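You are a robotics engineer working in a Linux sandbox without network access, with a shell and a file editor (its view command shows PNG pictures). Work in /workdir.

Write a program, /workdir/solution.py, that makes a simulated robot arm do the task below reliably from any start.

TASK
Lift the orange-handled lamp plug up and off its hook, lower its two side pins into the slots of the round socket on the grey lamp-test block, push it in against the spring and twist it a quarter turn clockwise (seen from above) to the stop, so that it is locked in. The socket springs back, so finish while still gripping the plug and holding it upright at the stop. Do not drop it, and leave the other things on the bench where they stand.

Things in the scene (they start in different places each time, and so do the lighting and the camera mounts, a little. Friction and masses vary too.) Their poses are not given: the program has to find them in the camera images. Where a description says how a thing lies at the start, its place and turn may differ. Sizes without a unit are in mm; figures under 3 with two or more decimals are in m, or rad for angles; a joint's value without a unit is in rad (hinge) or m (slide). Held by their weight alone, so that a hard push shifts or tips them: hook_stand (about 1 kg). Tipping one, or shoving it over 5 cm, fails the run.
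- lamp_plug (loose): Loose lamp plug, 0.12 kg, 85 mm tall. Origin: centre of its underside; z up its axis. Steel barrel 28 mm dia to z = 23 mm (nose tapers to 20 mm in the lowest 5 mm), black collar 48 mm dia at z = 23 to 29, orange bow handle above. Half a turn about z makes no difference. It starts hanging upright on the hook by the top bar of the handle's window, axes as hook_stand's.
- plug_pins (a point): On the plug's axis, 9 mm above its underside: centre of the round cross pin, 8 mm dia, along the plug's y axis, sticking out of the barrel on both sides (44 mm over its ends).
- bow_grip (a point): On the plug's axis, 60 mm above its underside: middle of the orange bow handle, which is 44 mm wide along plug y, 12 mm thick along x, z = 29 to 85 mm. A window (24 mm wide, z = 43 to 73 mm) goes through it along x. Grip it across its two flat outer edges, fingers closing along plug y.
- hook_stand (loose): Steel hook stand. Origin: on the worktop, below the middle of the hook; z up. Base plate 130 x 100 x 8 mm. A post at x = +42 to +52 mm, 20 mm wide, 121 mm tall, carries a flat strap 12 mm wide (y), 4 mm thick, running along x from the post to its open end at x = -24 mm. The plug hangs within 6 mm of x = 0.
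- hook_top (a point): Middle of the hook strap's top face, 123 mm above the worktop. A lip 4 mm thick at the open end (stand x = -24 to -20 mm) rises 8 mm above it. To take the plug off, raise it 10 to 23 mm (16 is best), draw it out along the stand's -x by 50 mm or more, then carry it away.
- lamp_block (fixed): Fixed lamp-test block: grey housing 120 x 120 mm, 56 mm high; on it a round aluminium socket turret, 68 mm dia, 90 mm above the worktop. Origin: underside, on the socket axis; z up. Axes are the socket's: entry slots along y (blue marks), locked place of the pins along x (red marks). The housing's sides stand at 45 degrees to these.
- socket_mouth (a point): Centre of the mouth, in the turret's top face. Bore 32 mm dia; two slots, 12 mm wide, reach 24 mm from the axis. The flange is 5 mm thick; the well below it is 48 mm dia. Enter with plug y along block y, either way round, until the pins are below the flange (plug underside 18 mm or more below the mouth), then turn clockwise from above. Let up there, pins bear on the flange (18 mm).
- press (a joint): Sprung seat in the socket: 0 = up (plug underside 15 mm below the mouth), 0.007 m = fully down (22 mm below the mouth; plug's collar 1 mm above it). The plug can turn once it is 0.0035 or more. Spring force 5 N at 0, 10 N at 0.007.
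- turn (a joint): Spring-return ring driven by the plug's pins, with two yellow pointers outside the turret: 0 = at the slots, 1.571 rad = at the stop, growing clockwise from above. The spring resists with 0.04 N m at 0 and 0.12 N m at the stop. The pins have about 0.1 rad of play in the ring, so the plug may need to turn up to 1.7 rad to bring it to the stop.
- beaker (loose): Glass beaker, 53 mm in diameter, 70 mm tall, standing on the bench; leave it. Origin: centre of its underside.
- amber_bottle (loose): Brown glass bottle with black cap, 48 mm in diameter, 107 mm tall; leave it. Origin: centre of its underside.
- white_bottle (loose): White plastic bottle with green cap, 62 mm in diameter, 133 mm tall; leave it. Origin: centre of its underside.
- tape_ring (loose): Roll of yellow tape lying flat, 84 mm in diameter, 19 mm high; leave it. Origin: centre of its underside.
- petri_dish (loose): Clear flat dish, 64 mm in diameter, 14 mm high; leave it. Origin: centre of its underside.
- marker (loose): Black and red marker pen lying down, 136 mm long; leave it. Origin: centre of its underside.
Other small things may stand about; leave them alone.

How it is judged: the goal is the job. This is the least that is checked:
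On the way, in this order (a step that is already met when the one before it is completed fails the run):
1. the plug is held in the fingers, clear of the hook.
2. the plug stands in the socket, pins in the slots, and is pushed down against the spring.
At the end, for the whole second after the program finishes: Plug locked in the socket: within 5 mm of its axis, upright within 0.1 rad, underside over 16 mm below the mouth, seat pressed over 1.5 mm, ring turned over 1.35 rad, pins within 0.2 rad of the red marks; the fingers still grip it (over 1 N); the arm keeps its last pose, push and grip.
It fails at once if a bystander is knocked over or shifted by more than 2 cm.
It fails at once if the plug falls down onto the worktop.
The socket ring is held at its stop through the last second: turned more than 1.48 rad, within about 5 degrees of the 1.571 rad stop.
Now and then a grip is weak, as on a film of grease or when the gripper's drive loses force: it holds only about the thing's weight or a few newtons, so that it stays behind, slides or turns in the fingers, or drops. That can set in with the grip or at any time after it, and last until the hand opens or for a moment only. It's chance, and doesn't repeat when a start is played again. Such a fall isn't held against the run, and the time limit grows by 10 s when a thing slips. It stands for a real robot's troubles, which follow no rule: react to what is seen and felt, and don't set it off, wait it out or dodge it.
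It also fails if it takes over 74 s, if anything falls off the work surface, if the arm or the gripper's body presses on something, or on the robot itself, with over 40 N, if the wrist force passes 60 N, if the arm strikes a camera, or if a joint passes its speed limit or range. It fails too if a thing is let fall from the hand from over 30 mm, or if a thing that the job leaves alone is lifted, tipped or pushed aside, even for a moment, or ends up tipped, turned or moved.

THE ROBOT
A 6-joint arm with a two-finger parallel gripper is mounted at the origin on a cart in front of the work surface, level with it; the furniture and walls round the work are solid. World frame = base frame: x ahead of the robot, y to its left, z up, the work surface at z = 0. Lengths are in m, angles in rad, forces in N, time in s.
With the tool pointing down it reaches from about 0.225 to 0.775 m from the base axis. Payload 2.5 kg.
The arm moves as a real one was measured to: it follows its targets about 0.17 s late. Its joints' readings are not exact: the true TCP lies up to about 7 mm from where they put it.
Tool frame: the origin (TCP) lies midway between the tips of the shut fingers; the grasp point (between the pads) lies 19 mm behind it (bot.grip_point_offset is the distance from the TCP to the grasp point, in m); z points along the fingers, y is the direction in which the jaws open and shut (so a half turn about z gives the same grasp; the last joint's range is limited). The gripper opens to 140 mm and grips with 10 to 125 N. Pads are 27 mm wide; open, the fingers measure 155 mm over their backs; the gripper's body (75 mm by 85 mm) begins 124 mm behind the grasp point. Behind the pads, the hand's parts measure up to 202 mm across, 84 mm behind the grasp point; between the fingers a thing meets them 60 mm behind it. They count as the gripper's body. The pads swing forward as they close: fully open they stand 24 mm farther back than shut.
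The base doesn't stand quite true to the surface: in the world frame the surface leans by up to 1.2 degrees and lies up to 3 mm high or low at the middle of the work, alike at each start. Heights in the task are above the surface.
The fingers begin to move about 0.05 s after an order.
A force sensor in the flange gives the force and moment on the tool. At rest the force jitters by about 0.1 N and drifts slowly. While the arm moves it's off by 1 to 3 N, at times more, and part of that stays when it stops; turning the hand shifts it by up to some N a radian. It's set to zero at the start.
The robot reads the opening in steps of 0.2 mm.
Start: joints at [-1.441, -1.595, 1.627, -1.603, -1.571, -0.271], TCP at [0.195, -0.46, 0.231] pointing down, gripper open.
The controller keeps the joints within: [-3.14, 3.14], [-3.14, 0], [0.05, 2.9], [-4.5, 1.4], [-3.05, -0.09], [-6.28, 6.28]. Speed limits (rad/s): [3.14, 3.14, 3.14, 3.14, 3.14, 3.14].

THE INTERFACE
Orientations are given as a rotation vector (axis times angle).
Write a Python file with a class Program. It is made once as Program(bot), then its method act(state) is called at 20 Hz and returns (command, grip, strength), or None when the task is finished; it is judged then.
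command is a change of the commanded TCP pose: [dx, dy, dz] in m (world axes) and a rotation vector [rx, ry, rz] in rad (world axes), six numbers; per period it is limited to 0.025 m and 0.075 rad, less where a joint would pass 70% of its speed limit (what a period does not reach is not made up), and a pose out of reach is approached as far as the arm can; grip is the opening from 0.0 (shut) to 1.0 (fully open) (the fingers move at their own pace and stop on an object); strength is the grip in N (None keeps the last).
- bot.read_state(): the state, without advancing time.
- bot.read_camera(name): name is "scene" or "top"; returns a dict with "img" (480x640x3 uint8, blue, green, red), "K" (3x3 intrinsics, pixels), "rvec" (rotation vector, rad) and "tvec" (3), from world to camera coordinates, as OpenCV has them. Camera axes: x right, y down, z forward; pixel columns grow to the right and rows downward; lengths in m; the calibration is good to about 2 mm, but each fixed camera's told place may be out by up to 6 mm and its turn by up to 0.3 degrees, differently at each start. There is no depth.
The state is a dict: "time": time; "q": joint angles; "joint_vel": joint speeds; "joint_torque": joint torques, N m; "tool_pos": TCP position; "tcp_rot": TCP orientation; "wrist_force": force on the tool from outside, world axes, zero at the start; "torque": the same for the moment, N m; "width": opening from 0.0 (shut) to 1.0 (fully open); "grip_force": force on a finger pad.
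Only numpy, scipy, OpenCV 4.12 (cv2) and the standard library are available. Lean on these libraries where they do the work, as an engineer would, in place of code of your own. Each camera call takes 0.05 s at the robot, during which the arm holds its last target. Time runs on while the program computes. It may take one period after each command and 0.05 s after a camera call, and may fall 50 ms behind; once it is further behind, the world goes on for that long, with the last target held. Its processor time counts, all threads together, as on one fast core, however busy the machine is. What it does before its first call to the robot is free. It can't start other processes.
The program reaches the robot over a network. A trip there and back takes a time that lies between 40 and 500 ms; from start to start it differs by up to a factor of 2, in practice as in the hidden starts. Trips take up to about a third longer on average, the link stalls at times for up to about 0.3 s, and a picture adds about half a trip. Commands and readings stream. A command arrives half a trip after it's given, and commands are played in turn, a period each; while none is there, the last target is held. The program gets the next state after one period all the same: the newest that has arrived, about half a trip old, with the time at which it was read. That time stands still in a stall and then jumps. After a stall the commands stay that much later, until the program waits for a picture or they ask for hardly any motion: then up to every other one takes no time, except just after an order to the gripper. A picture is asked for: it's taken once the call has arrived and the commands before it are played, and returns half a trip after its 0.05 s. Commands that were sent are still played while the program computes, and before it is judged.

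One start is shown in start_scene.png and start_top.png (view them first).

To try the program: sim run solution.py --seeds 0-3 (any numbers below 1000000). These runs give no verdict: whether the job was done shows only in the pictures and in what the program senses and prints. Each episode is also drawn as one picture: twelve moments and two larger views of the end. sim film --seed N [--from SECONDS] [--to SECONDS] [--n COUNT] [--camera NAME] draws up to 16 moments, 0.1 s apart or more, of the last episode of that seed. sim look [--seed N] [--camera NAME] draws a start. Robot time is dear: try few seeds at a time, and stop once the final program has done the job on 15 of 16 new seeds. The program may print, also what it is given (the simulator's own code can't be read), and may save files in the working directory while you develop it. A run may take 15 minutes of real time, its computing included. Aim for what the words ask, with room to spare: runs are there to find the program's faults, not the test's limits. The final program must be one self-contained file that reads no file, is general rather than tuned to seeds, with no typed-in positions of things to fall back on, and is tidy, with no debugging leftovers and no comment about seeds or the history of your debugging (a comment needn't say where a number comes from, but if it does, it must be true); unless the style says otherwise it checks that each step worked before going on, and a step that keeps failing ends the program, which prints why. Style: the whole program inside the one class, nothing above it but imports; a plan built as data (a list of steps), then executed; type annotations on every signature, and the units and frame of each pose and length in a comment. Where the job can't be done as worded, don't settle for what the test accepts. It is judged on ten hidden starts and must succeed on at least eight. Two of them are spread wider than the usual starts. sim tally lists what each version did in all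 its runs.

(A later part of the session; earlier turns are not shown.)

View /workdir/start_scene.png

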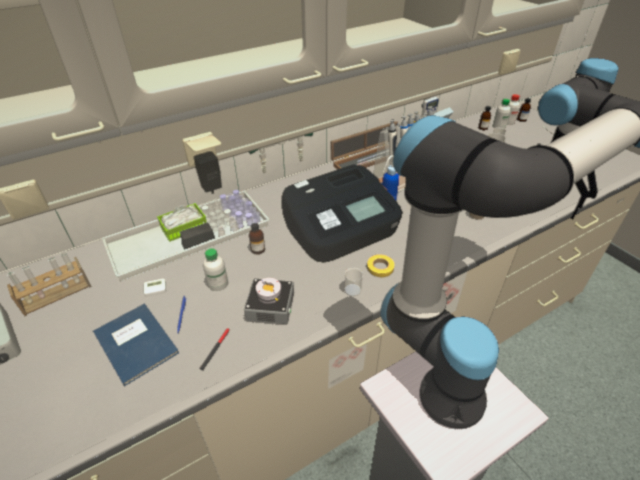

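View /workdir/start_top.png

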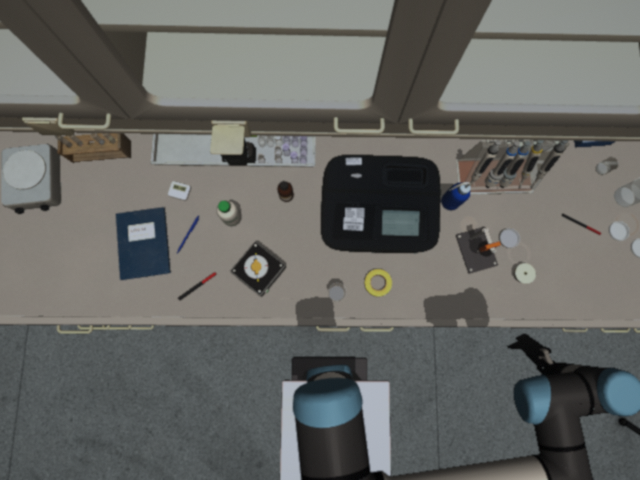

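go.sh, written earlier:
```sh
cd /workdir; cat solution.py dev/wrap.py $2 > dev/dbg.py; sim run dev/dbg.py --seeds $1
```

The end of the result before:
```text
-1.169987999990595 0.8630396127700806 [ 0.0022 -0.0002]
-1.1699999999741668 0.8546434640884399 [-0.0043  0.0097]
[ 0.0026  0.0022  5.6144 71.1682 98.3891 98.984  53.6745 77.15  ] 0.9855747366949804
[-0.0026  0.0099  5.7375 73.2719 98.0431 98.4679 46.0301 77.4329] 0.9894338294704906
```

```bash
cd /workdir; python3 - <<'E'
s=open('solution.py').read()
def rep(a,b):
    global s
    assert s.count(a)==1,(s.count(a),a); s=s.replace(a,b)
rep('''        self.plan = [step("find socket", self.find_socket), *fetch, *enter, *lock]
''','''        self.plan = [step("find socket", self.find_socket), step("find hand", self.find_hand),
                     *fetch, *enter, *lock]
''')
rep('''        self.plug = np.zeros(3)  ''','''        self.hand_eye = np.zeros(2)             # x, y (m), world: arm's reading less top camera's
        self.plug = np.zeros(3)  ''')
rep('''    def find_plug(self)''','''    def find_hand(self) -> Iterator[None]:
        """See where the top camera has the open hand, to cancel their disagreement at the hook."""
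        yield
        top = self.bot.read_camera("top")

        def model(xy: np.ndarray) -> list["Program.Part"]:
            return self.placed(self.finger_parts, [*xy, self.point[2]], self.yaw)

        _, place = self.match(top, model, self.point[:2], self.point[2], 9)
        place, quality = self.fit(top, model, place, (0.001, 0.001), skip=1)
        if quality < 0.7:
            raise self.Fault("the finger is not to be seen", "start again")
        self.hand_eye = self.point[:2] - place

    def find_plug(self)''')
rep("self.plug = np.r_[place, stand[2]]","self.plug = np.r_[place + self.hand_eye, stand[2]]")
rep('''        def prism(side: str, top: str, outline: np.ndarray, z0: float, z1: float) -> "Program.Part":
            layers = [np.c_[outline, np.full(len(outline), z)] for z in (z0, z1)]
''','''        def prism(side: str, top: str, outline: np.ndarray, z0: float, z1: float,
                  lean: float = 0.0) -> "Program.Part":
            layers = [np.c_[outline + [0, y], np.full(len(outline), z)]
                      for y, z in ((0.0, z0), (lean, z1))]
''')
rep('''                          for y in (-30, 22)]
''','''                          for y in (-30, 22)]
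        # Link, knuckle and pad of one fully open finger, from the TCP in the plug's axes.
        self.finger_parts = [prism("black", "black", box(-13, 13, 73, 99), 98, 128, lean=-22),
                             prism("black", "black", box(-13, 13, 73, 99), 98, 99),
                             prism("black", "black", box(-13, 13, 71, 77), 24, 89)]
''')
rep('''        across = self.turned([0.0, 1.0, 0.0], self.yaw)
        openings = self.HANDLE_WIDTH + np.linspace(0.020, -0.004, 24)
        for self.opening in np.r_[openings, np.zeros(16)]:
            self.give_way(across * (self.load()[:3] @ across), ease=0.0015)
            yield
''','''        openings = self.HANDLE_WIDTH + np.linspace(0.020, -0.004, 20)
        for self.opening in np.r_[openings, np.zeros(14)]:
            yield
''')
rep('"""Close slowly, giving way sideways so as not to lean on the stand."""','"""Close slowly, so that the plug slides over on its hook without swinging."""')
rep('''        """Raise the plug and draw it out over the lip; if it snags or slips, hang it back."""
        hanging = self.point.copy()
        outward = self.turned([-1.0, 0.0, 0.0], self.plug[2])
        raised = hanging + 0.016 * self.UP
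        try:
            yield from self.move(raised, speed=0.04)
            yield from self.settle()
            self.tare()
''','''        """Raise the plug and draw it out over the lip; if it snags or slips, hang it back."""
        outward, across = self.turned([[-1.0, 0.0, 0.0], [0.0, 1.0, 0.0]], self.plug[2])
        raised = self.point + 0.016 * self.UP
        try:
            yield from self.move(raised, speed=0.04)
            yield from self.settle()
            for _ in range(4):  # step aside while the window's edge bears on the strap
                push = self.load()[:3] @ across
                if abs(push) < 1.2:
                    break
                raised = raised + 0.003 * np.sign(push) * across
                yield from self.move(raised)
                yield from self.settle()
            self.tare()
''')
rep("hanging + 0.004 * self.UP","raised - 0.013 * self.UP")
rep('''    def give_way(self, force: np.ndarray, ease: float = 0.0002) -> None:
        """Shift the target along `force` (N, world) by `ease` m/s for each N beyond the noise."""
        size''','''    def give_way(self) -> None:
        """Shift the target along the sideways force, by 0.2 mm/s for each N beyond the noise."""
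        force = self.load()[:3] * [1, 1, 0]
        size''')
rep("* ease * self.PERIOD","* 0.0002 * self.PERIOD")
s=s.replace("self.give_way(self.load()[:3] * [1, 1, 0])","self.give_way()")
rep("while self.load()[5] < 0.45:","while self.load()[5] < 0.4:")
rep("self.angle() > 1.82","self.angle() > 1.85")
rep("(0.7, 0.35) if self.slot_yaw - self.yaw < 1.5 else (0.12, 0.05)","(0.7, 0.35) if self.slot_yaw - self.yaw < 1.55 else (0.15, 0.06)")
rep('''        yield from self.wait(1.5)
        if self.grip_is_weak() or''','''        yield from self.move(self.point, self.heading(self.yaw) - 0.008)
        yield from self.wait(0.8)
        if self.grip_is_weak() or''')
open('solution.py','w').write(s)
w=open('dev/wrap.py').read()
w=w.replace("'find plug':","'find hand':lambda:s.hand_eye*1e3,'find plug':").replace("'unhook':lambda:s.load()[:3]","'unhook':lambda:(s.load()[:3],'side',round(1e3*s.turned(s.point-p0,-s.plug[2])[1],1))").replace("'pitch',round(s.pitch,3)","'pitch',round(s.pitch,3),'dyaw',round(s.yaw-s.plug[2],1)")
open('dev/wrap.py','w').write(w)
E
time bash dev/go.sh 1-4
```

```text
seed 1: ran (36.37 s, 1.18 s of it while the program computed)
  peaks (forces smoothed over 0.04 s; joint_speed as a share of its limit): {'wrist_N': 23.91, 'joint_speed': 0.44}
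  printed:
    logs/4_571.pkl
    0.0 find socket (([481.4, 210.9]), (-1.481), ([ 3.8, -3.7]))
    1.0 find hand [ 3.7 -9.2]
    1.3 find plug (([ 417. , -414.2]), (-0.563))
    7.3 grip ('shift', ([0., 0., 0.]), 41.7, ([-0.7,  0.7,  4.3]))
    10.7 unhook (([0.5, 0.3, 0.1]), 'side', (0.0))
    18.2 touch flange ((141.5), ([ 9.2, -6.7]))
    22.5 gauge plug (([ 7.5, -6. ]), 'off', ([6.5, 0. , 0. ]), 'pitch', (-0.01), 'dyaw', (3.3), ([4. , 0.8, 0. ]))
    29.9 press ('shift', ([ -0. ,  -0. , -24.2]), (141.3), 'maxlat', ([4.5, 0.8]), ([ 0.6, -0.1,  8.2]))
    33.8 turn ('shift', ([-0.3, -0.3,  0. ]), (1.743), 'maxlat', ([2.2, 2.3]))
    34.9 hold ((1.751), ([-1.7, -1. ,  8.2]), (0.53), (20.6), 41.7)
    34.9 s: the plug is locked in and held at the stop
seed 2: ran (36.15 s, 1.32 s of it while the program computed)
  peaks (forces smoothed over 0.04 s; joint_speed as a share of its limit): {'wrist_N': 34.06, 'joint_speed': 0.44}
  printed:
    logs/1_347.pkl
    0.0 find socket (([423.6, 140.3]), (1.321), ([-12.3,   8.8]))
    1.0 find hand [-3.6 -1.8]
    1.2 find plug (([ 495.4, -388.6]), (-0.424))
    7.3 grip ('shift', ([0., 0., 0.]), 41.7, ([-0.4,  0.3,  3.6]))
    10.6 unhook (([ 0.2, -0.3, -0.1]), 'side', (0.0))
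    18.3 touch flange ((138.1), ([-0.1, -0.8]))
    22.5 gauge plug (([ 0. , -0.7]), 'off', ([ 5., -0.,  0.]), 'pitch', (-0.02), 'dyaw', (3.1), ([0.8, 1. , 0. ]))
    29.8 press ('shift', ([ -0.4,  -0. , -24.1]), (138.0), 'maxlat', ([11.2,  0.6]), ([-2.4, -0.2,  8.1]))
    33.6 turn ('shift', ([-1.3, -1. ,  0. ]), (1.747), 'maxlat', ([4.2, 4. ]))
    34.8 hold ((1.755), ([-2.3, -0.1,  8. ]), (0.54), (20.7), 41.7)
    34.8 s: the plug is locked in and held at the stop
seed 3: ran (35.92 s, 1.25 s of it while the program computed)
  peaks (forces smoothed over 0.04 s; joint_speed as a share of its limit): {'wrist_N': 28.22, 'joint_speed': 0.44}
  printed:
    logs/2_410.pkl
    0.0 find socket (([447.5, 206.7]), (-1.552), ([2. , 6.3]))
    1.0 find hand [-0.5  5. ]
    1.2 find plug (([ 515. , -381.1]), (-0.03))
    7.4 grip ('shift', ([0., 0., 0.]), 41.9, ([-0.8,  0.5,  3.9]))
    10.7 unhook (([0.1, 0.5, 0.3]), 'side', (-0.0))
    18.2 touch flange ((139.2), ([5.3, 4.5]))
    22.4 gauge plug (([4.1, 5.2]), 'off', ([ 4.8, -0. ,  0. ]), 'pitch', (-0.02), 'dyaw', (2.8), ([-0.4,  1. ,  0. ]))
    29.5 press ('shift', ([ -0.1,  -0. , -24.1]), (139.1), 'maxlat', ([8.2, 1.4]), ([-1.5, -0.1,  8.5]))
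    33.4 turn ('shift', ([-0.3, -0.2,  0. ]), (1.756), 'maxlat', ([2.5, 2. ]))
    34.5 hold ((1.763), ([-1.7, -0.3,  8.3]), (0.52), (20.6), 41.7)
    34.5 s: the plug is locked in and held at the stop
seed 4: ran (65.79 s, 1.06 s of it while the program computed)
  peaks (forces smoothed over 0.04 s; joint_speed as a share of its limit): {'wrist_N': 21.73, 'joint_speed': 0.44}
  printed:
    logs/3_36.pkl
    0.0 find socket (([543.4, 285.6]), (-1.701), ([2.8, 1.5]))
    1.0 find hand [ 6.9 -6.4]
    1.2 find plug (([ 525. , -473.8]), (0.032))
    7.4 grip ('shift', ([0., 0., 0.]), 41.7, ([-0.4,  0.3,  3.2]))
    10.7 unhook (([ 0.1, -0.3,  0.5]), 'side', (-0.0))
    18.4 touch flange ((142.2), ([10. ,  0.2]))
    22.7 gauge plug (([7.7, 0.9]), 'off', ([ 7.2, -0.1,  0. ]), 'pitch', (-0.017), 'dyaw', (2.8), ([ 0.7, -2.8,  0. ]))
    30.4 press ('shift', ([ -0.1,  -0. , -24.2]), (142.1), 'maxlat', ([3.9, 1.2]), ([0. , 0.1, 7.9]))
    34.2 turn ('shift', ([-0.2, -0.1,  0. ]), (1.744), 'maxlat', ([2.4, 1.1]))
    35.4 s: 'hold' failed: the plug does not stay at the stop
    44.6 press ('shift', ([-0. ,  0. , -6.1]), (142.0), 'maxlat', ([3.2, 0.8]), ([1. , 0.7, 4.3]))
    48.9 turn ('shift', ([-0.3,  0. ,  0. ]), (1.816), 'maxlat', ([2.6, 1.3]))
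    50.1 s: 'hold' failed: the plug does not stay at the stop
    59.3 press ('shift', ([-0.1, -0. , -6.2]), (141.8), 'maxlat', ([3.6, 0.9]), ([0.8, 0.2, 4.7]))
    63.2 turn ('shift', ([-0.2, -0. ,  0. ]), (1.756), 'maxlat', ([2.3, 1. ]))
    64.4 hold ((1.764), ([-2. ,  0.4,  4.9]), (0.28), (20.4), 41.7)
    64.4 s: the plug is locked in and held at the stop
seed 1 drawn, picture: /workdir/pics/film_8_1.png
seed 2 drawn, picture: /workdir/pics/film_8_2.png
seed 3 drawn, picture: /workdir/pics/film_8_3.png
seed 4 drawn, picture: /workdir/pics/film_8_4.png
4 run

real	6m32.979s
user	0m0.110s
sys	0m0.015s
```

```bash
cd /workdir; python3 dev/tr.py 3 turn,hold,regrip,press 3 | sed -n '38,175p'; python3 dev/tr.py 1 press 3
```

View /workdir/pics/film_8_4.png

```text
turn 30.43 [-1.07 -0.04 -0.71] d 20.34 a 0.000 c 0.070 [ 0.27  0.04  7.67  0.05 -0.2   0.  ] 41.7 70
turn 30.57 [-1.76  0.14 -0.79] d 20.26 a 0.005 c 0.175 [ 0.51  0.03  7.56  0.08 -0.25  0.  ] 41.7 70
turn 30.73 [-1.94  0.26 -0.79] d 20.26 a 0.070 c 0.280 [ 0.09  0.46  8.06  0.18 -0.09  0.01] 41.7 70
turn 30.88 [-1.93  0.38 -0.78] d 20.27 a 0.167 c 0.385 [-0.13  0.46  8.08  0.29 -0.1   0.03] 41.7 70
turn 31.02 [-1.86  0.55 -0.78] d 20.27 a 0.270 c 0.490 [-0.27  0.71  7.93  0.26 -0.09  0.05] 41.7 70
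turn 31.18 [-1.76  0.71 -0.78] d 20.27 a 0.375 c 0.595 [ 0.02  0.27  8.03  0.18 -0.03  0.07] 41.7 70
turn 31.32 [-1.64  0.87 -0.77] d 20.28 a 0.480 c 0.700 [-0.39 -0.04  8.21  0.11  0.03  0.07] 41.7 70
turn 31.48 [-1.51  1.01 -0.78] d 20.27 a 0.585 c 0.805 [-0.53  0.07  8.09  0.04  0.11  0.07] 41.7 70
turn 31.62 [-1.36  1.13 -0.75] d 20.30 a 0.690 c 0.910 [-0.71 -0.43  8.27 -0.02  0.17  0.07] 41.7 70
turn 31.77 [-1.2   1.24 -0.73] d 20.32 a 0.795 c 1.015 [-1.25 -0.17  8.38 -0.07  0.25  0.08] 41.7 70
turn 31.93 [-1.02  1.34 -0.73] d 20.32 a 0.900 c 1.120 [-1.08 -0.95  8.37 -0.12  0.32  0.08] 41.7 70
turn 32.08 [-0.83  1.4  -0.71] d 20.34 a 1.005 c 1.225 [-1.33 -0.69  8.27 -0.16  0.4   0.08] 41.7 70
turn 32.23 [-0.65  1.45 -0.7 ] d 20.35 a 1.110 c 1.330 [-1.58 -1.01  8.03 -0.19  0.47  0.09] 41.7 70
turn 32.38 [-0.49  1.48 -0.69] d 20.36 a 1.215 c 1.435 [-1.47 -0.92  8.04 -0.21  0.55  0.08] 41.7 70
turn 32.52 [-0.28  1.49 -0.67] d 20.38 a 1.320 c 1.540 [-2.06 -0.85  8.11 -0.24  0.62  0.09] 41.7 70
turn 32.67 [-0.2   0.98 -0.65] d 20.40 a 1.425 c 1.575 [-2.11 -0.93  8.51 -0.25  0.69  0.09] 41.7 70
turn 32.83 [-0.22  0.31 -0.66] d 20.39 a 1.525 c 1.582 [-2.   -0.86  8.52 -0.27  0.76  0.09] 41.7 70
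turn 32.98 [-0.2   0.17 -0.64] d 20.41 a 1.565 c 1.605 [-2.38 -1.1   8.33 -0.27  0.77  0.08] 41.7 70
turn 33.12 [-0.21  0.2  -0.65] d 20.40 a 1.582 c 1.627 [-2.2  -0.89  8.27 -0.25  0.75  0.08] 41.7 70
turn 33.27 [-0.2   0.21 -0.66] d 20.39 a 1.603 c 1.650 [-2.2  -0.93  8.31 -0.22  0.73  0.08] 41.7 70
turn 33.42 [-0.19  0.2  -0.66] d 20.39 a 1.625 c 1.672 [-2.   -0.7   8.03 -0.2   0.72  0.08] 41.7 70
turn 33.58 [-0.18  0.19 -0.66] d 20.39 a 1.648 c 1.695 [-1.94 -0.76  8.24 -0.19  0.71  0.08] 41.7 70
turn 33.73 [-0.17  0.19 -0.65] d 20.40 a 1.670 c 1.717 [-1.9  -0.67  8.08 -0.18  0.7   0.09] 41.7 70
turn 33.88 [-0.16  0.19 -0.67] d 20.38 a 1.693 c 1.740 [-1.76 -0.46  8.19 -0.17  0.71  0.08] 41.7 70
turn 34.02 [-0.14  0.18 -0.67] d 20.38 a 1.715 c 1.762 [-1.92 -0.63  8.34 -0.15  0.72  0.14] 41.7 70
turn 34.17 [-0.12  0.15 -0.67] d 20.38 a 1.736 c 1.785 [-2.   -0.6   8.33 -0.13  0.75  0.35] 41.7 70
hold 34.33 [-0.18 -0.13 -0.67] d 20.38 a 1.758 c 1.771 [-1.9  -0.44  8.28 -0.1   0.76  0.59] 41.7 70
hold 34.48 [-0.23 -0.4  -0.69] d 20.36 a 1.775 c 1.756 [-2.32 -0.07  8.41 -0.05  0.8   0.69] 41.7 70
hold 34.62 [-0.23 -0.35 -0.73] d 20.32 a 1.770 c 1.752 [-2.83 -0.11  9.6  -0.02  1.01  0.2 ] 41.7 70
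hold 34.77 [-0.2  -0.22 -0.72] d 20.33 a 1.758 c 1.752 [-2.7  -0.22  9.14 -0.11  0.95  0.14] 41.7 70
hold 34.92 [-0.2  -0.19 -0.71] d 20.34 a 1.753 c 1.752 [-2.45 -0.35  8.57 -0.12  0.85  0.15] 41.7 70
hold 35.08 [-0.2  -0.18 -0.7 ] d 20.35 a 1.752 c 1.752 [-2.18 -0.54  8.61 -0.12  0.83  0.16] 41.7 70
hold 35.23 [-0.2  -0.19 -0.71] d 20.34 a 1.751 c 1.752 [-2.06 -0.22  8.62 -0.11  0.83  0.16] 41.7 70
regrip 35.38 [-0.22 -0.21 -0.7 ] d 20.35 a 1.751 c 1.746 [-2.39 -0.49  8.58 -0.11  0.83  0.16] 41.7 70
regrip 35.52 [-0.32 -0.57 -0.69] d 20.36 a 1.751 c 1.695 [-2.24 -0.4   8.64 -0.12  0.84  0.15] 41.7 70
regrip 35.67 [-0.47 -1.23 -0.69] d 20.36 a 1.742 c 1.592 [-2.24 -0.08  8.6  -0.11  0.8   0.17] 41.7 70
regrip 35.83 [-0.5  -1.76 -0.67] d 20.38 a 1.695 c 1.473 [-1.6  -0.02  7.98 -0.08  0.59  0.16] 41.7 70
regrip 35.98 [-0.38 -1.95 -0.67] d 20.38 a 1.604 c 1.354 [-1.53 -0.86  7.77 -0.09  0.52  0.06] 41.7 70
regrip 36.12 [-0.19 -1.97 -0.68] d 20.37 a 1.490 c 1.234 [-1.38 -0.24  7.97 -0.09  0.47  0.06] 41.7 70
regrip 36.27 [ 0.01 -1.95 -0.69] d 20.36 a 1.371 c 1.115 [-1.24 -0.19  8.26 -0.1   0.4   0.06] 41.7 70
regrip 36.42 [ 0.2  -1.89 -0.69] d 20.36 a 1.252 c 0.995 [-1.37 -0.22  8.18 -0.1   0.34  0.06] 41.7 70
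regrip 36.58 [ 0.38 -1.82 -0.7 ] d 20.35 a 1.133 c 0.876 [-1.35 -0.    8.19 -0.09  0.27  0.05] 41.7 70
regrip 36.73 [ 0.55 -1.7  -0.72] d 20.33 a 1.013 c 0.756 [-0.98 -0.32  8.01 -0.1   0.19  0.06] 41.7 70
regrip 36.88 [ 0.7  -1.58 -0.73] d 20.32 a 0.894 c 0.637 [-0.71 -0.12  7.53 -0.09  0.12  0.05] 41.7 70
regrip 37.02 [ 0.84 -1.44 -0.76] d 20.29 a 0.775 c 0.518 [-0.29 -0.08  7.68 -0.07  0.02  0.05] 41.7 70
regrip 37.17 [ 0.96 -1.29 -0.77] d 20.28 a 0.655 c 0.398 [-0.14 -0.26  7.27 -0.03 -0.06  0.04] 41.7 70
regrip 37.33 [ 1.06 -1.13 -0.79] d 20.26 a 0.536 c 0.279 [-0.36  0.29  7.53  0.03 -0.15  0.04] 41.7 70
regrip 37.48 [ 1.14 -0.95 -0.8 ] d 20.25 a 0.416 c 0.159 [ 0.33  0.43  7.8   0.09 -0.22  0.04] 41.7 70
regrip 37.62 [ 1.07 -0.74 -0.82] d 20.23 a 0.297 c 0.057 [ 0.36  0.44  7.73  0.17 -0.28  0.03] 41.7 70
regrip 37.77 [ 0.64 -0.52 -0.82] d 20.23 a 0.178 c 0.006 [ 0.71  0.65  7.87  0.25 -0.32  0.02] 41.7 70
regrip 37.92 [ 0.05 -0.25 -0.79] d 20.26 a 0.078 c 0.000 [-0.57  0.08  7.94  0.15 -0.14  0.  ] 41.7 70
regrip 38.08 [-0.33 -0.08 -0.77] d 20.28 a 0.021 c 0.000 [-0.62 -0.46  8.2  -0.12  0.04 -0.01] 41.7 70
regrip 38.23 [-0.45 -0.04 -0.77] d 20.28 a 0.004 c 0.000 [-0.66 -0.82  8.44 -0.16  0.05 -0.01] 41.7 70
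regrip 38.38 [-0.47 -0.04 -0.77] d 20.28 a 0.001 c 0.000 [-0.59 -0.76  8.23 -0.17  0.05 -0.  ] 41.7 70
regrip 38.52 [-0.47 -0.04 -0.78] d 20.27 a 0.000 c 0.000 [-0.47 -0.95  8.42 -0.17  0.04 -0.  ] 41.7 70
regrip 38.67 [-0.48 -0.04 -0.77] d 20.28 a 0.000 c 0.000 [-0.33 -0.87  8.35 -0.17  0.04 -0.01] 41.7 70
regrip 38.83 [-0.47 -0.04 -0.75] d 20.30 a 0.000 c 0.000 [-0.59 -1.06  8.46 -0.17  0.03 -0.01] 41.7 70
regrip 38.98 [-0.47 -0.04 -0.78] d 20.27 a 0.000 c 0.000 [-0.49 -1.11  8.28 -0.17  0.04 -0.01] 41.7 70
regrip 39.12 [-0.47 -0.04 -0.77] d 20.28 a 0.000 c 0.000 [-0.31 -0.88  8.29 -0.17  0.04 -0.01] 41.7 70
regrip 39.27 [-0.48 -0.04 -0.77] d 20.28 a 0.000 c 0.000 [-0.4  -0.93  8.44 -0.17  0.04 -0.01] 41.7 70
regrip 39.42 [-0.46 -0.05 -0.77] d 20.28 a 0.000 c 0.000 [-0.74 -0.76  8.29 -0.16  0.04 -0.  ] 41.7 70
regrip 39.58 [-0.47 -0.04 -0.77] d 20.28 a 0.000 c 0.000 [-0.49 -0.94  8.21 -0.17  0.04 -0.  ] 41.7 70
regrip 39.73 [-0.38 -0.03 -0.68] d 20.37 a 0.000 c 0.000 [-0.64 -0.3   6.21 -0.1   0.13 -0.  ] 47.7 0
regrip 39.88 [ 0.01  0.01 -0.02] d 21.03 a 0.000 c 0.000 [-0.47 -0.13  0.91 -0.    0.03  0.  ] 66.0 0
regrip 40.02 [ 0.01 -0.   -0.02] d 21.03 a -0.000 c 0.000 [-0.4  -0.11  1.1  -0.    0.02  0.  ] 66.0 0
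regrip 40.17 [0.14 0.79 0.63] d 21.03 a -0.000 c 0.000 [-0.46 -0.24  1.15 -0.01  0.03 -0.  ] 66.0 0
regrip 40.33 [0.63 3.61 2.98] d 21.01 a 0.000 c 0.000 [-0.57 -0.36  1.2  -0.    0.03 -0.  ] 66.0 0
regrip 40.48 [0.99 5.62 4.67] d 20.32 a 0.000 c 0.000 [-0.46 -0.33  1.12 -0.02  0.02  0.01] 66.0 0
regrip 40.62 [0.69 3.98 3.29] d 18.29 a 0.000 c 0.000 [-0.13 -0.46  0.83 -0.01  0.03 -0.  ] 66.0 0
regrip 40.77 [0.22 1.39 1.12] d 16.12 a -0.000 c 0.000 [-0.06 -0.28  0.72  0.    0.02  0.  ] 66.0 0
regrip 40.92 [0.04 0.26 0.19] d 15.19 a -0.000 c 0.000 [-0.11 -0.54  0.81  0.    0.01 -0.  ] 66.0 0
regrip 41.08 [0.01 0.05 0.03] d 15.03 a -0.000 c 0.000 [ 0.  0. -0.  0.  0.  0.] 66.0 0
regrip 41.23 [ 0.    0.02 -0.02] d 14.98 a 0.000 c 0.000 [ 0.06  0.    0.03 -0.    0.01 -0.01] 66.0 0
regrip 41.38 [-0.09 -0.02 -0.16] d 14.84 a -0.000 c 0.000 [-0.22 -0.31  1.23 -0.02  0.11 -0.  ] 41.9 69
regrip 41.52 [-0.1  -0.03 -0.29] d 14.71 a -0.000 c 0.000 [-0.68 -0.42  3.02 -0.08  0.26 -0.  ] 41.9 69
regrip 41.67 [-0.09 -0.01 -0.28] d 14.72 a -0.000 c 0.000 [-0.63 -0.47  3.14 -0.08  0.26  0.  ] 41.9 69
press 41.83 [-0.1  -0.03 -0.88] d 14.72 a -0.000 c 0.000 [ 0.12  0.05 -0.07  0.   -0.01 -0.01] 41.9 69
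press 41.98 [-0.1  -0.04 -1.79] d 14.71 a -0.000 c 0.000 [ 0.15  0.03 -0.15 -0.01  0.02 -0.01] 41.9 69
press 42.12 [-0.11 -0.04 -2.1 ] d 15.22 a -0.000 c 0.000 [-0.32  0.01  0.52 -0.01  0.07 -0.  ] 41.9 69
press 42.27 [-0.13 -0.05 -2.1 ] d 15.98 a -0.000 c 0.000 [-0.28  0.16  1.16 -0.01  0.08 -0.  ] 41.9 69
press 42.42 [-0.15 -0.04 -2.1 ] d 16.75 a 0.000 c 0.000 [-0.32  0.23  1.83 -0.01  0.13  0.  ] 41.9 69
press 42.58 [-0.16 -0.07 -2.1 ] d 17.49 a -0.000 c 0.000 [-0.39  0.4   2.22 -0.02  0.17  0.01] 41.9 69
press 42.73 [-0.18 -0.08 -2.1 ] d 18.20 a -0.000 c 0.000 [-0.45  0.16  3.15 -0.03  0.21  0.  ] 41.9 70
press 42.88 [-0.19 -0.08 -2.1 ] d 18.91 a -0.000 c 0.000 [-0.37  0.12  3.26 -0.04  0.25 -0.  ] 41.9 70
press 43.02 [-0.21 -0.09 -2.1 ] d 19.59 a -0.000 c 0.000 [-0.76  0.28  3.92 -0.03  0.3  -0.  ] 41.9 70
press 43.17 [-0.21 -0.09 -2.1 ] d 20.25 a -0.000 c 0.000 [-0.76  0.34  4.1  -0.04  0.34  0.  ] 41.9 70
press 43.33 [-0.24 -0.1  -2.1 ] d 20.88 a -0.000 c 0.000 [-1.16  0.26  4.47 -0.04  0.39 -0.01] 41.9 70
press 43.48 [-0.24 -0.12 -2.1 ] d 21.52 a -0.000 c 0.000 [-1.24  0.45  5.01 -0.04  0.43  0.  ] 41.9 70
press 43.62 [-0.4  -0.16 -2.1 ] d 21.89 a -0.000 c 0.000 [-1.34  0.23  7.9  -0.08  0.52 -0.  ] 41.9 70
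press 43.77 [-0.64 -0.22 -2.1 ] d 22.03 a -0.000 c 0.000 [-2.41  0.14 12.99 -0.18  0.86  0.  ] 41.9 71
press 43.92 [-0.79 -0.26 -1.65] d 22.00 a -0.000 c 0.000 [-2.73 -0.18 16.65 -0.24  1.06 -0.  ] 41.9 71
press 44.08 [-0.81 -0.27 -0.32] d 22.02 a -0.000 c 0.000 [-3.14 -0.21 17.88 -0.28  1.24  0.01] 41.9 71
press 44.23 [-0.7  -0.22  0.84] d 21.89 a -0.000 c 0.000 [-2.36 -0.2  15.07 -0.24  0.92  0.01] 41.9 71
press 44.38 [-0.56 -0.12  0.46] d 21.51 a -0.000 c 0.000 [ 0.36  0.42  6.07 -0.01 -0.13  0.  ] 41.9 70
press 44.52 [-0.54 -0.11 -0.47] d 20.58 a 0.000 c 0.000 [ 1.    0.68  4.26  0.05 -0.4  -0.  ] 41.9 70
turn 44.67 [-0.57 -0.12 -0.75] d 20.30 a 0.000 c 0.105 [ 1.34  0.83  4.19  0.07 -0.48  0.  ] 41.9 70
turn 44.83 [-0.53 -0.13 -0.79] d 20.26 a 0.017 c 0.210 [ 1.28  1.    3.98  0.11 -0.48  0.01] 41.9 70
turn 44.98 [-0.48 -0.18 -0.81] d 20.24 a 0.095 c 0.315 [ 0.49  1.1   3.96  0.21 -0.32  0.01] 41.9 70
turn 45.12 [-0.45 -0.16 -0.77] d 20.28 a 0.195 c 0.420 [ 0.61  1.07  3.73  0.16 -0.27  0.03] 41.9 70
turn 45.27 [-0.42 -0.11 -0.77] d 20.28 a 0.299 c 0.525 [ 0.38  0.76  4.49  0.03 -0.15  0.06] 41.9 70
turn 45.42 [-0.4  -0.09 -0.75] d 20.30 a 0.404 c 0.630 [ 0.21  0.49  4.5  -0.03 -0.07  0.06] 41.9 70
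turn 45.58 [-0.37 -0.06 -0.73] d 20.32 a 0.509 c 0.735 [-0.13  0.33  4.39 -0.08  0.01  0.06] 41.9 70
turn 45.73 [-0.32 -0.06 -0.72] d 20.33 a 0.614 c 0.840 [-0.35 -0.12  4.42 -0.14  0.1   0.08] 41.9 70
turn 45.88 [-0.29 -0.06 -0.69] d 20.36 a 0.719 c 0.945 [-0.51 -0.21  4.46 -0.18  0.2   0.07] 41.9 70
turn 46.02 [-0.27 -0.04 -0.69] d 20.36 a 0.824 c 1.050 [-0.71 -0.02  4.48 -0.22  0.29  0.07] 41.9 70
turn 46.17 [-0.22 -0.04 -0.66] d 20.39 a 0.929 c 1.155 [-1.16 -0.16  4.37 -0.25  0.38  0.08] 41.9 70
turn 46.33 [-0.2  -0.03 -0.66] d 20.39 a 1.034 c 1.260 [-1.46 -0.5   4.42 -0.28  0.48  0.08] 41.9 70
turn 46.48 [-0.16 -0.03 -0.64] d 20.41 a 1.139 c 1.365 [-1.66 -0.28  3.94 -0.29  0.58  0.08] 41.9 70
turn 46.62 [-0.14 -0.04 -0.62] d 20.43 a 1.244 c 1.470 [-1.77  0.    4.53 -0.29  0.68  0.08] 41.9 70
turn 46.77 [-0.11 -0.05 -0.6 ] d 20.45 a 1.349 c 1.575 [-2.02  0.23  4.46 -0.28  0.76  0.08] 41.9 70
turn 46.92 [-0.09 -0.07 -0.6 ] d 20.45 a 1.454 c 1.575 [-1.97  0.05  4.06 -0.27  0.85  0.09] 41.9 70
turn 47.08 [-0.06 -0.08 -0.57] d 20.48 a 1.542 c 1.588 [-2.16 -0.22  4.56 -0.25  0.92  0.08] 41.9 70
turn 47.23 [-0.07 -0.09 -0.57] d 20.48 a 1.569 c 1.610 [-2.53 -0.57  4.39 -0.25  0.94  0.09] 41.9 70
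turn 47.38 [-0.1  -0.08 -0.57] d 20.48 a 1.586 c 1.633 [-2.58 -0.33  4.38 -0.23  0.93  0.08] 41.9 70
turn 47.52 [-0.11 -0.1  -0.59] d 20.46 a 1.607 c 1.655 [-2.43 -0.15  4.58 -0.21  0.92  0.08] 41.9 70
turn 47.67 [-0.11 -0.1  -0.6 ] d 20.45 a 1.629 c 1.678 [-2.38  0.07  4.45 -0.18  0.9   0.09] 41.9 70
turn 47.83 [-0.1  -0.11 -0.58] d 20.47 a 1.652 c 1.700 [-2.09  0.09  4.14 -0.16  0.88  0.09] 41.9 70
turn 47.98 [-0.09 -0.11 -0.58] d 20.47 a 1.674 c 1.723 [-1.89  0.56  4.36 -0.15  0.87  0.08] 41.9 70
turn 48.12 [-0.08 -0.1  -0.58] d 20.47 a 1.697 c 1.745 [-1.98  0.24  4.38 -0.14  0.86  0.08] 41.9 70
turn 48.27 [-0.09 -0.12 -0.59] d 20.46 a 1.719 c 1.768 [-2.11  0.25  4.19 -0.12  0.86  0.08] 41.9 70
turn 48.42 [-0.1  -0.11 -0.58] d 20.47 a 1.742 c 1.790 [-1.92  0.25  4.04 -0.11  0.86  0.09] 41.9 70
turn 48.58 [-0.08 -0.13 -0.59] d 20.46 a 1.764 c 1.813 [-1.76  0.26  4.41 -0.1   0.85  0.09] 41.9 70
turn 48.73 [-0.08 -0.13 -0.6 ] d 20.45 a 1.787 c 1.835 [-2.19  0.17  4.18 -0.08  0.89  0.13] 41.9 70
turn 48.88 [-0.06 -0.19 -0.6 ] d 20.45 a 1.809 c 1.858 [-2.04  0.67  4.52 -0.05  0.93  0.35] 41.9 70
hold 49.02 [-0.03 -0.23 -0.6 ] d 20.45 a 1.831 c 1.844 [-2.1   0.74  4.57 -0.01  0.95  0.59] 41.9 70
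hold 49.17 [-0.   -0.27 -0.6 ] d 20.45 a 1.848 c 1.829 [-2.2   1.16  4.54  0.03  0.98  0.72] 41.9 70
hold 49.33 [ 0.02 -0.28 -0.62] d 20.43 a 1.843 c 1.824 [-2.55  1.34  4.85  0.11  1.07  0.48] 41.9 70
hold 49.48 [-0.   -0.26 -0.66] d 20.39 a 1.831 c 1.824 [-2.53  1.04  5.25  0.1   1.1   0.24] 41.9 70
hold 49.62 [ 0.   -0.23 -0.63] d 20.42 a 1.825 c 1.824 [-1.93  0.84  5.    0.05  1.06  0.22] 41.9 70
hold 49.77 [-0.   -0.22 -0.61] d 20.44 a 1.824 c 1.824 [-2.25  0.78  4.77  0.03  1.03  0.22] 41.9 70
hold 49.92 [-0.   -0.22 -0.61] d 20.44 a 1.824 c 1.824 [-2.18  0.89  4.99  0.04  1.04  0.21] 41.9 70
regrip 50.08 [-0.   -0.22 -0.62] d 20.43 a 1.824 c 1.819 [-2.24  0.75  5.09  0.04  1.03  0.21] 41.9 70
regrip 50.23 [-0.   -0.23 -0.61] d 20.44 a 1.824 c 1.768 [-2.11  0.8   4.86  0.04  1.03  0.21] 41.9 70
regrip 50.38 [ 0.   -0.21 -0.6 ] d 20.45 a 1.815 c 1.666 [-2.26  0.98  4.69  0.03  1.    0.19] 41.9 70
regrip 50.52 [-0.06 -0.18 -0.6 ] d 20.45 a 1.768 c 1.547 [-1.91  0.66  3.75  0.03  0.8   0.15] 41.9 70
regrip 50.67 [-0.08 -0.16 -0.59] d 20.46 a 1.677 c 1.428 [-1.8   0.54  3.59 -0.04  0.73  0.06] 41.9 70
regrip 50.83 [-0.12 -0.13 -0.59] d 20.46 a 1.563 c 1.309 [-1.89  0.17  3.78 -0.09  0.66  0.06] 41.9 70
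regrip 50.98 [-0.14 -0.09 -0.62] d 20.43 a 1.446 c 1.190 [-1.39  0.28  3.74 -0.14  0.58  0.06] 41.9 70
press 24.51 [ 0.08  0.01 -0.23] d -2.93 a -0.001 c 0.000 [0. 0. 0. 0. 0. 0.] 41.7 69
press 24.66 [ 0.09  0.01 -1.11] d -2.91 a -0.000 c 0.000 [-0.04  0.03  0.08 -0.    0.   -0.  ] 41.7 69
press 24.81 [ 0.08  0.   -1.59] d -2.49 a -0.000 c 0.000 [-0.37  0.02  0.08  0.01  0.   -0.  ] 41.7 69
press 24.96 [ 0.08  0.01 -1.69] d -1.69 a 0.000 c 0.000 [-0.12  0.06  0.1  -0.    0.    0.  ] 41.7 69
press 25.11 [ 0.08  0.01 -1.69] d -0.79 a -0.000 c 0.000 [-0.08  0.1  -0.02 -0.   -0.   -0.01] 41.7 69
press 25.26 [ 0.08  0.01 -1.7 ] d 0.10 a 0.000 c 0.000 [-0.04  0.05 -0.14  0.01  0.   -0.  ] 41.7 69
press 25.41 [ 0.09  0.   -1.69] d 1.01 a 0.000 c 0.000 [-0.28  0.2  -0.47  0.    0.01 -0.  ] 41.7 69
press 25.56 [ 0.08  0.   -1.71] d 1.89 a -0.000 c 0.000 [-0.4  -0.04  0.14 -0.    0.   -0.  ] 41.7 69
press 25.71 [ 0.08  0.   -1.71] d 2.79 a -0.000 c 0.000 [-0.33  0.04  0.23  0.    0.   -0.  ] 41.7 69
press 25.86 [ 0.08  0.01 -1.71] d 3.69 a -0.000 c 0.000 [-0.09  0.03 -0.06 -0.    0.01 -0.  ] 41.7 69
press 26.01 [ 0.1   0.01 -1.7 ] d 4.60 a -0.000 c 0.000 [-0.18  0.07  0.04 -0.02  0.04  0.  ] 41.7 69
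press 26.16 [ 0.15  0.02 -1.67] d 5.53 a 0.000 c 0.000 [-0.65 -0.13  0.   -0.05  0.18  0.  ] 41.7 69
press 26.31 [ 0.17  0.02 -1.67] d 6.43 a -0.000 c 0.000 [-0.8  -0.44  0.14 -0.07  0.25 -0.  ] 41.7 69
press 26.46 [ 0.18  0.04 -1.68] d 7.32 a -0.000 c 0.000 [-1.04 -0.3   0.05 -0.09  0.29  0.  ] 41.7 69
press 26.61 [ 0.19  0.04 -1.65] d 8.25 a -0.000 c 0.000 [-1.07 -0.33  0.   -0.1   0.32 -0.  ] 41.7 69
press 26.76 [ 0.2   0.04 -1.66] d 9.14 a -0.000 c 0.000 [-1.13 -0.52  0.   -0.11  0.34 -0.01] 41.7 69
press 26.91 [ 0.21  0.05 -1.64] d 10.06 a 0.000 c 0.000 [-1.51 -0.59  0.51 -0.11  0.35 -0.  ] 41.7 69
press 27.06 [ 0.2   0.04 -1.65] d 10.95 a -0.000 c 0.000 [-1.37 -0.27  0.13 -0.11  0.34 -0.  ] 41.7 69
press 27.21 [ 0.2   0.03 -1.66] d 11.84 a -0.000 c 0.000 [-1.1  -0.38  0.06 -0.11  0.33  0.  ] 41.7 69
press 27.36 [ 0.2   0.02 -1.66] d 12.74 a -0.000 c 0.000 [-1.24 -0.    0.19 -0.1   0.33  0.  ] 41.7 69
press 27.51 [ 0.19  0.04 -1.66] d 13.64 a -0.000 c 0.000 [-1.39 -0.29  0.22 -0.11  0.33 -0.01] 41.7 69
press 27.66 [ 0.19  0.03 -1.66] d 14.54 a -0.000 c 0.000 [-1.4  -0.54  1.09 -0.11  0.37 -0.  ] 41.7 69
press 27.81 [ 0.08  0.03 -1.89] d 15.21 a -0.000 c 0.000 [-2.64 -0.3   5.27 -0.1   0.93  0.02] 41.7 69
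press 27.96 [ 0.03  0.01 -1.94] d 16.06 a -0.000 c 0.000 [-2.83 -0.14  5.9  -0.09  1.01  0.01] 41.7 69
press 28.11 [-0.02  0.01 -1.98] d 16.92 a -0.000 c 0.000 [-2.97 -0.14  6.42 -0.08  1.05  0.02] 41.7 69
press 28.26 [-0.06 -0.   -2.01] d 17.79 a -0.000 c 0.000 [-3.04 -0.3   6.89 -0.08  1.06  0.01] 41.7 69
press 28.41 [-0.11  0.01 -2.06] d 18.64 a -0.000 c 0.000 [-3.22 -0.15  7.66 -0.07  1.07  0.01] 41.7 70
press 28.56 [-0.15 -0.   -2.1 ] d 19.49 a -0.000 c 0.000 [-2.87 -0.29  8.18 -0.06  1.07  0.01] 41.7 70
press 28.71 [-0.19  0.   -2.1 ] d 20.34 a -0.000 c 0.000 [-2.8  -0.47  8.87 -0.05  1.06  0.01] 41.7 70
press 28.86 [-0.22 -0.01 -2.1 ] d 21.18 a -0.000 c 0.000 [-2.73 -0.15  9.6  -0.04  1.06  0.01] 41.7 70
press 29.01 [-0.34 -0.02 -2.1 ] d 21.88 a -0.000 c 0.000 [-3.79 -0.09 12.36 -0.02  1.32  0.02] 41.7 70
press 29.16 [-0.51 -0.07 -1.09] d 22.09 a -0.000 c 0.000 [-7.96 -0.23 24.73  0.01  2.95  0.03] 41.7 72
press 29.31 [-0.57 -0.09  0.27] d 22.17 a -0.000 c 0.000 [-11.18  -0.35  33.18   0.01   4.09   0.05] 41.7 72
press 29.46 [-0.36 -0.06  0.86] d 21.91 a -0.000 c 0.000 [-8.21 -0.4  23.94 -0.02  2.97  0.04] 41.7 71
press 29.61 [-0.2  -0.01  0.33] d 21.38 a -0.000 c 0.000 [-3.21 -0.24 10.21 -0.04  1.04  0.01] 41.7 70
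```

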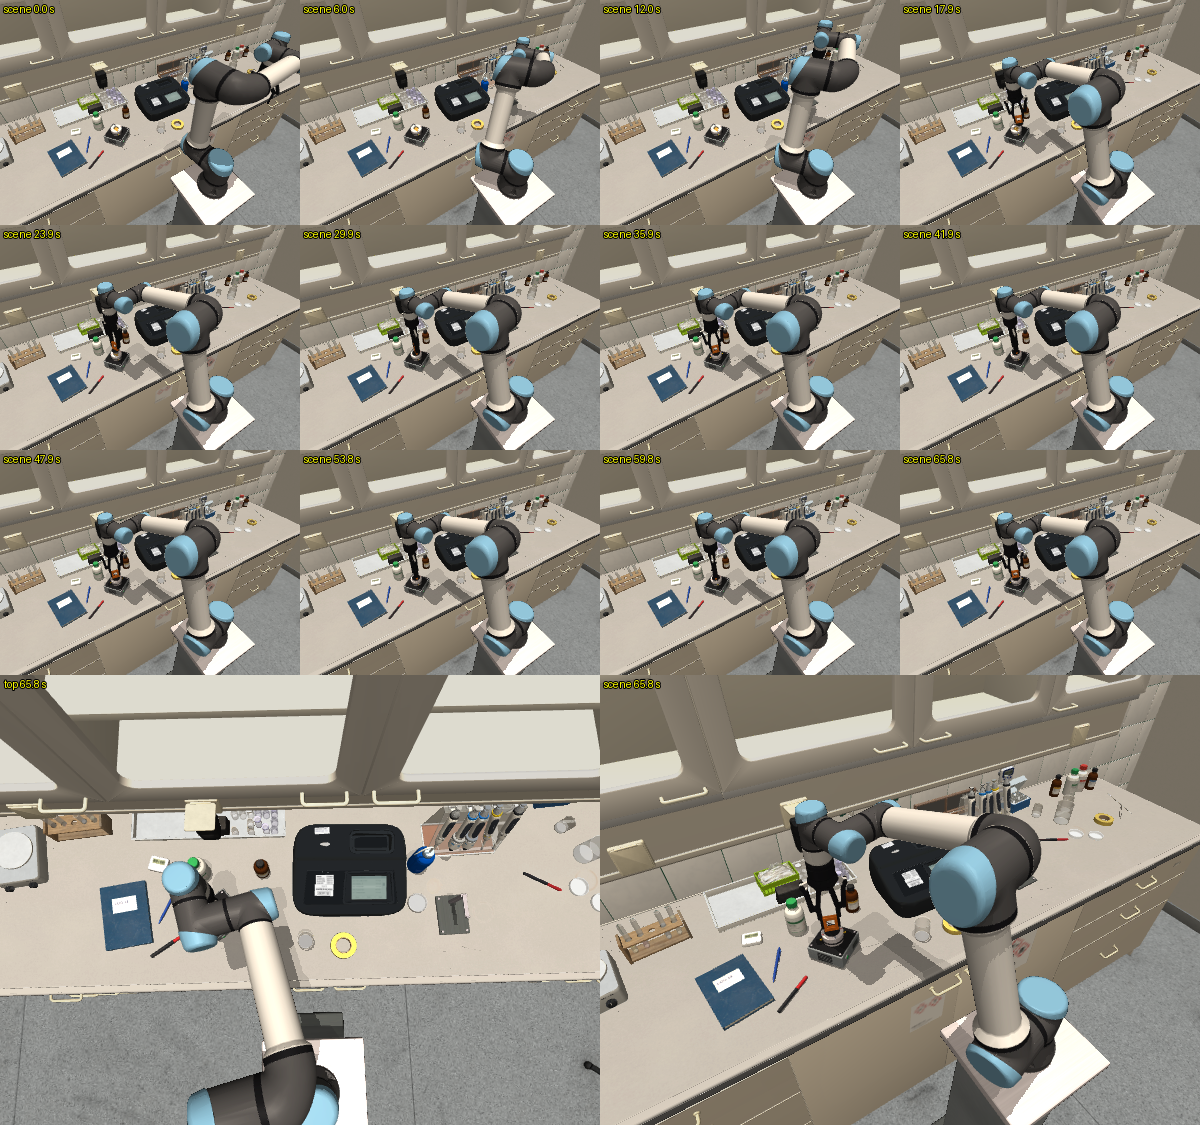

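```bash
cd /workdir; cat > dev/tq.py <<'E'
import pickle,sys,glob,numpy as np,cv2
im=np.full((900,1800,3),255,'u1'); cols=[(0,0,255),(0,160,0),(255,0,0),(0,0,0),(200,0,200),(0,160,200),(160,160,0),(100,100,100)]; k=0
def X(a): return a*1500+50 if a<.45 else (a-1.55)*3000+800
for a in list(np.arange(0,.45,.05))+list(np.arange(1.55,1.9,.05)): cv2.line(im,(int(X(a+1e-6)),0),(int(X(a+1e-6)),900),(220,220,220)); cv2.putText(im,'%.2f'%a,(int(X(a+1e-6)),890),0,.5,(0,0,0))
for t in np.arange(0,.8,.1): cv2.line(im,(0,int(820-t*1000)),(1800,int(820-t*1000)),(220,220,220))
for f in sys.argv[1:]:
    log,_=pickle.load(open(glob.glob(f'logs/{f}_*')[0],'rb')); seg=[]
    for l in log+[{'step':''}]:
        if l['step'] in('turn','hold'): seg.append((l['angle'],l['torque'][2]))
        elif seg:
            s=np.array(seg); s[:,1]-=s[:5,1].mean(); seg=[]
            for m in (s[:,0]<.45,s[:,0]>1.55): cv2.polylines(im,[np.int32([(X(a),820-t*1000) for a,t in s[m]])],0,cols[k%8],2)
            cv2.putText(im,f,(20,20+20*k),0,.6,cols[k%8],2); k+=1
cv2.imwrite('m.png',im)
E
python3 dev/tq.py 3 0 1 2 4; python3 dev/tr.py 3 hold 1 | head -14
```

View /workdir/m.png

```text
hold 34.23 [-0.13  0.06 -0.67] d 20.38 a 1.744 c 1.780 [-2.01 -0.63  8.4  -0.13  0.75  0.43] 41.7 70
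hold 34.27 [-0.15 -0.02 -0.66] d 20.39 a 1.751 c 1.775 [-1.94 -0.63  8.37 -0.11  0.76  0.51] 41.7 70
hold 34.33 [-0.18 -0.13 -0.67] d 20.38 a 1.758 c 1.771 [-1.9  -0.44  8.28 -0.1   0.76  0.59] 41.7 70
hold 34.38 [-0.2  -0.23 -0.67] d 20.38 a 1.766 c 1.766 [-1.88 -0.3   8.29 -0.08  0.76  0.67] 41.7 70
hold 34.42 [-0.22 -0.32 -0.68] d 20.37 a 1.772 c 1.761 [-2.1  -0.25  8.39 -0.07  0.77  0.72] 41.7 70
hold 34.48 [-0.23 -0.4  -0.69] d 20.36 a 1.775 c 1.756 [-2.32 -0.07  8.41 -0.05  0.8   0.69] 41.7 70
hold 34.52 [-0.21 -0.44 -0.69] d 20.36 a 1.775 c 1.752 [-2.61 -0.13  8.62 -0.03  0.88  0.53] 41.7 70
hold 34.58 [-0.21 -0.4  -0.69] d 20.36 a 1.774 c 1.752 [-2.67  0.02  8.92  0.01  0.94  0.34] 41.7 70
hold 34.62 [-0.23 -0.35 -0.73] d 20.32 a 1.770 c 1.752 [-2.83 -0.11  9.6  -0.02  1.01  0.2 ] 41.7 70
hold 34.67 [-0.24 -0.3  -0.77] d 20.28 a 1.767 c 1.752 [-2.76 -0.06  9.78 -0.06  1.02  0.16] 41.7 70
hold 34.73 [-0.23 -0.26 -0.77] d 20.28 a 1.762 c 1.752 [-2.85 -0.27  9.71 -0.1   1.01  0.14] 41.7 70
hold 34.77 [-0.2  -0.22 -0.72] d 20.33 a 1.758 c 1.752 [-2.7  -0.22  9.14 -0.11  0.95  0.14] 41.7 70
hold 34.83 [-0.21 -0.2  -0.71] d 20.34 a 1.756 c 1.752 [-2.63 -0.16  8.78 -0.11  0.9   0.14] 41.7 70
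hold 34.88 [-0.2 -0.2 -0.7] d 20.35 a 1.754 c 1.752 [-2.48 -0.21  8.59 -0.12  0.87  0.14] 41.7 70
```

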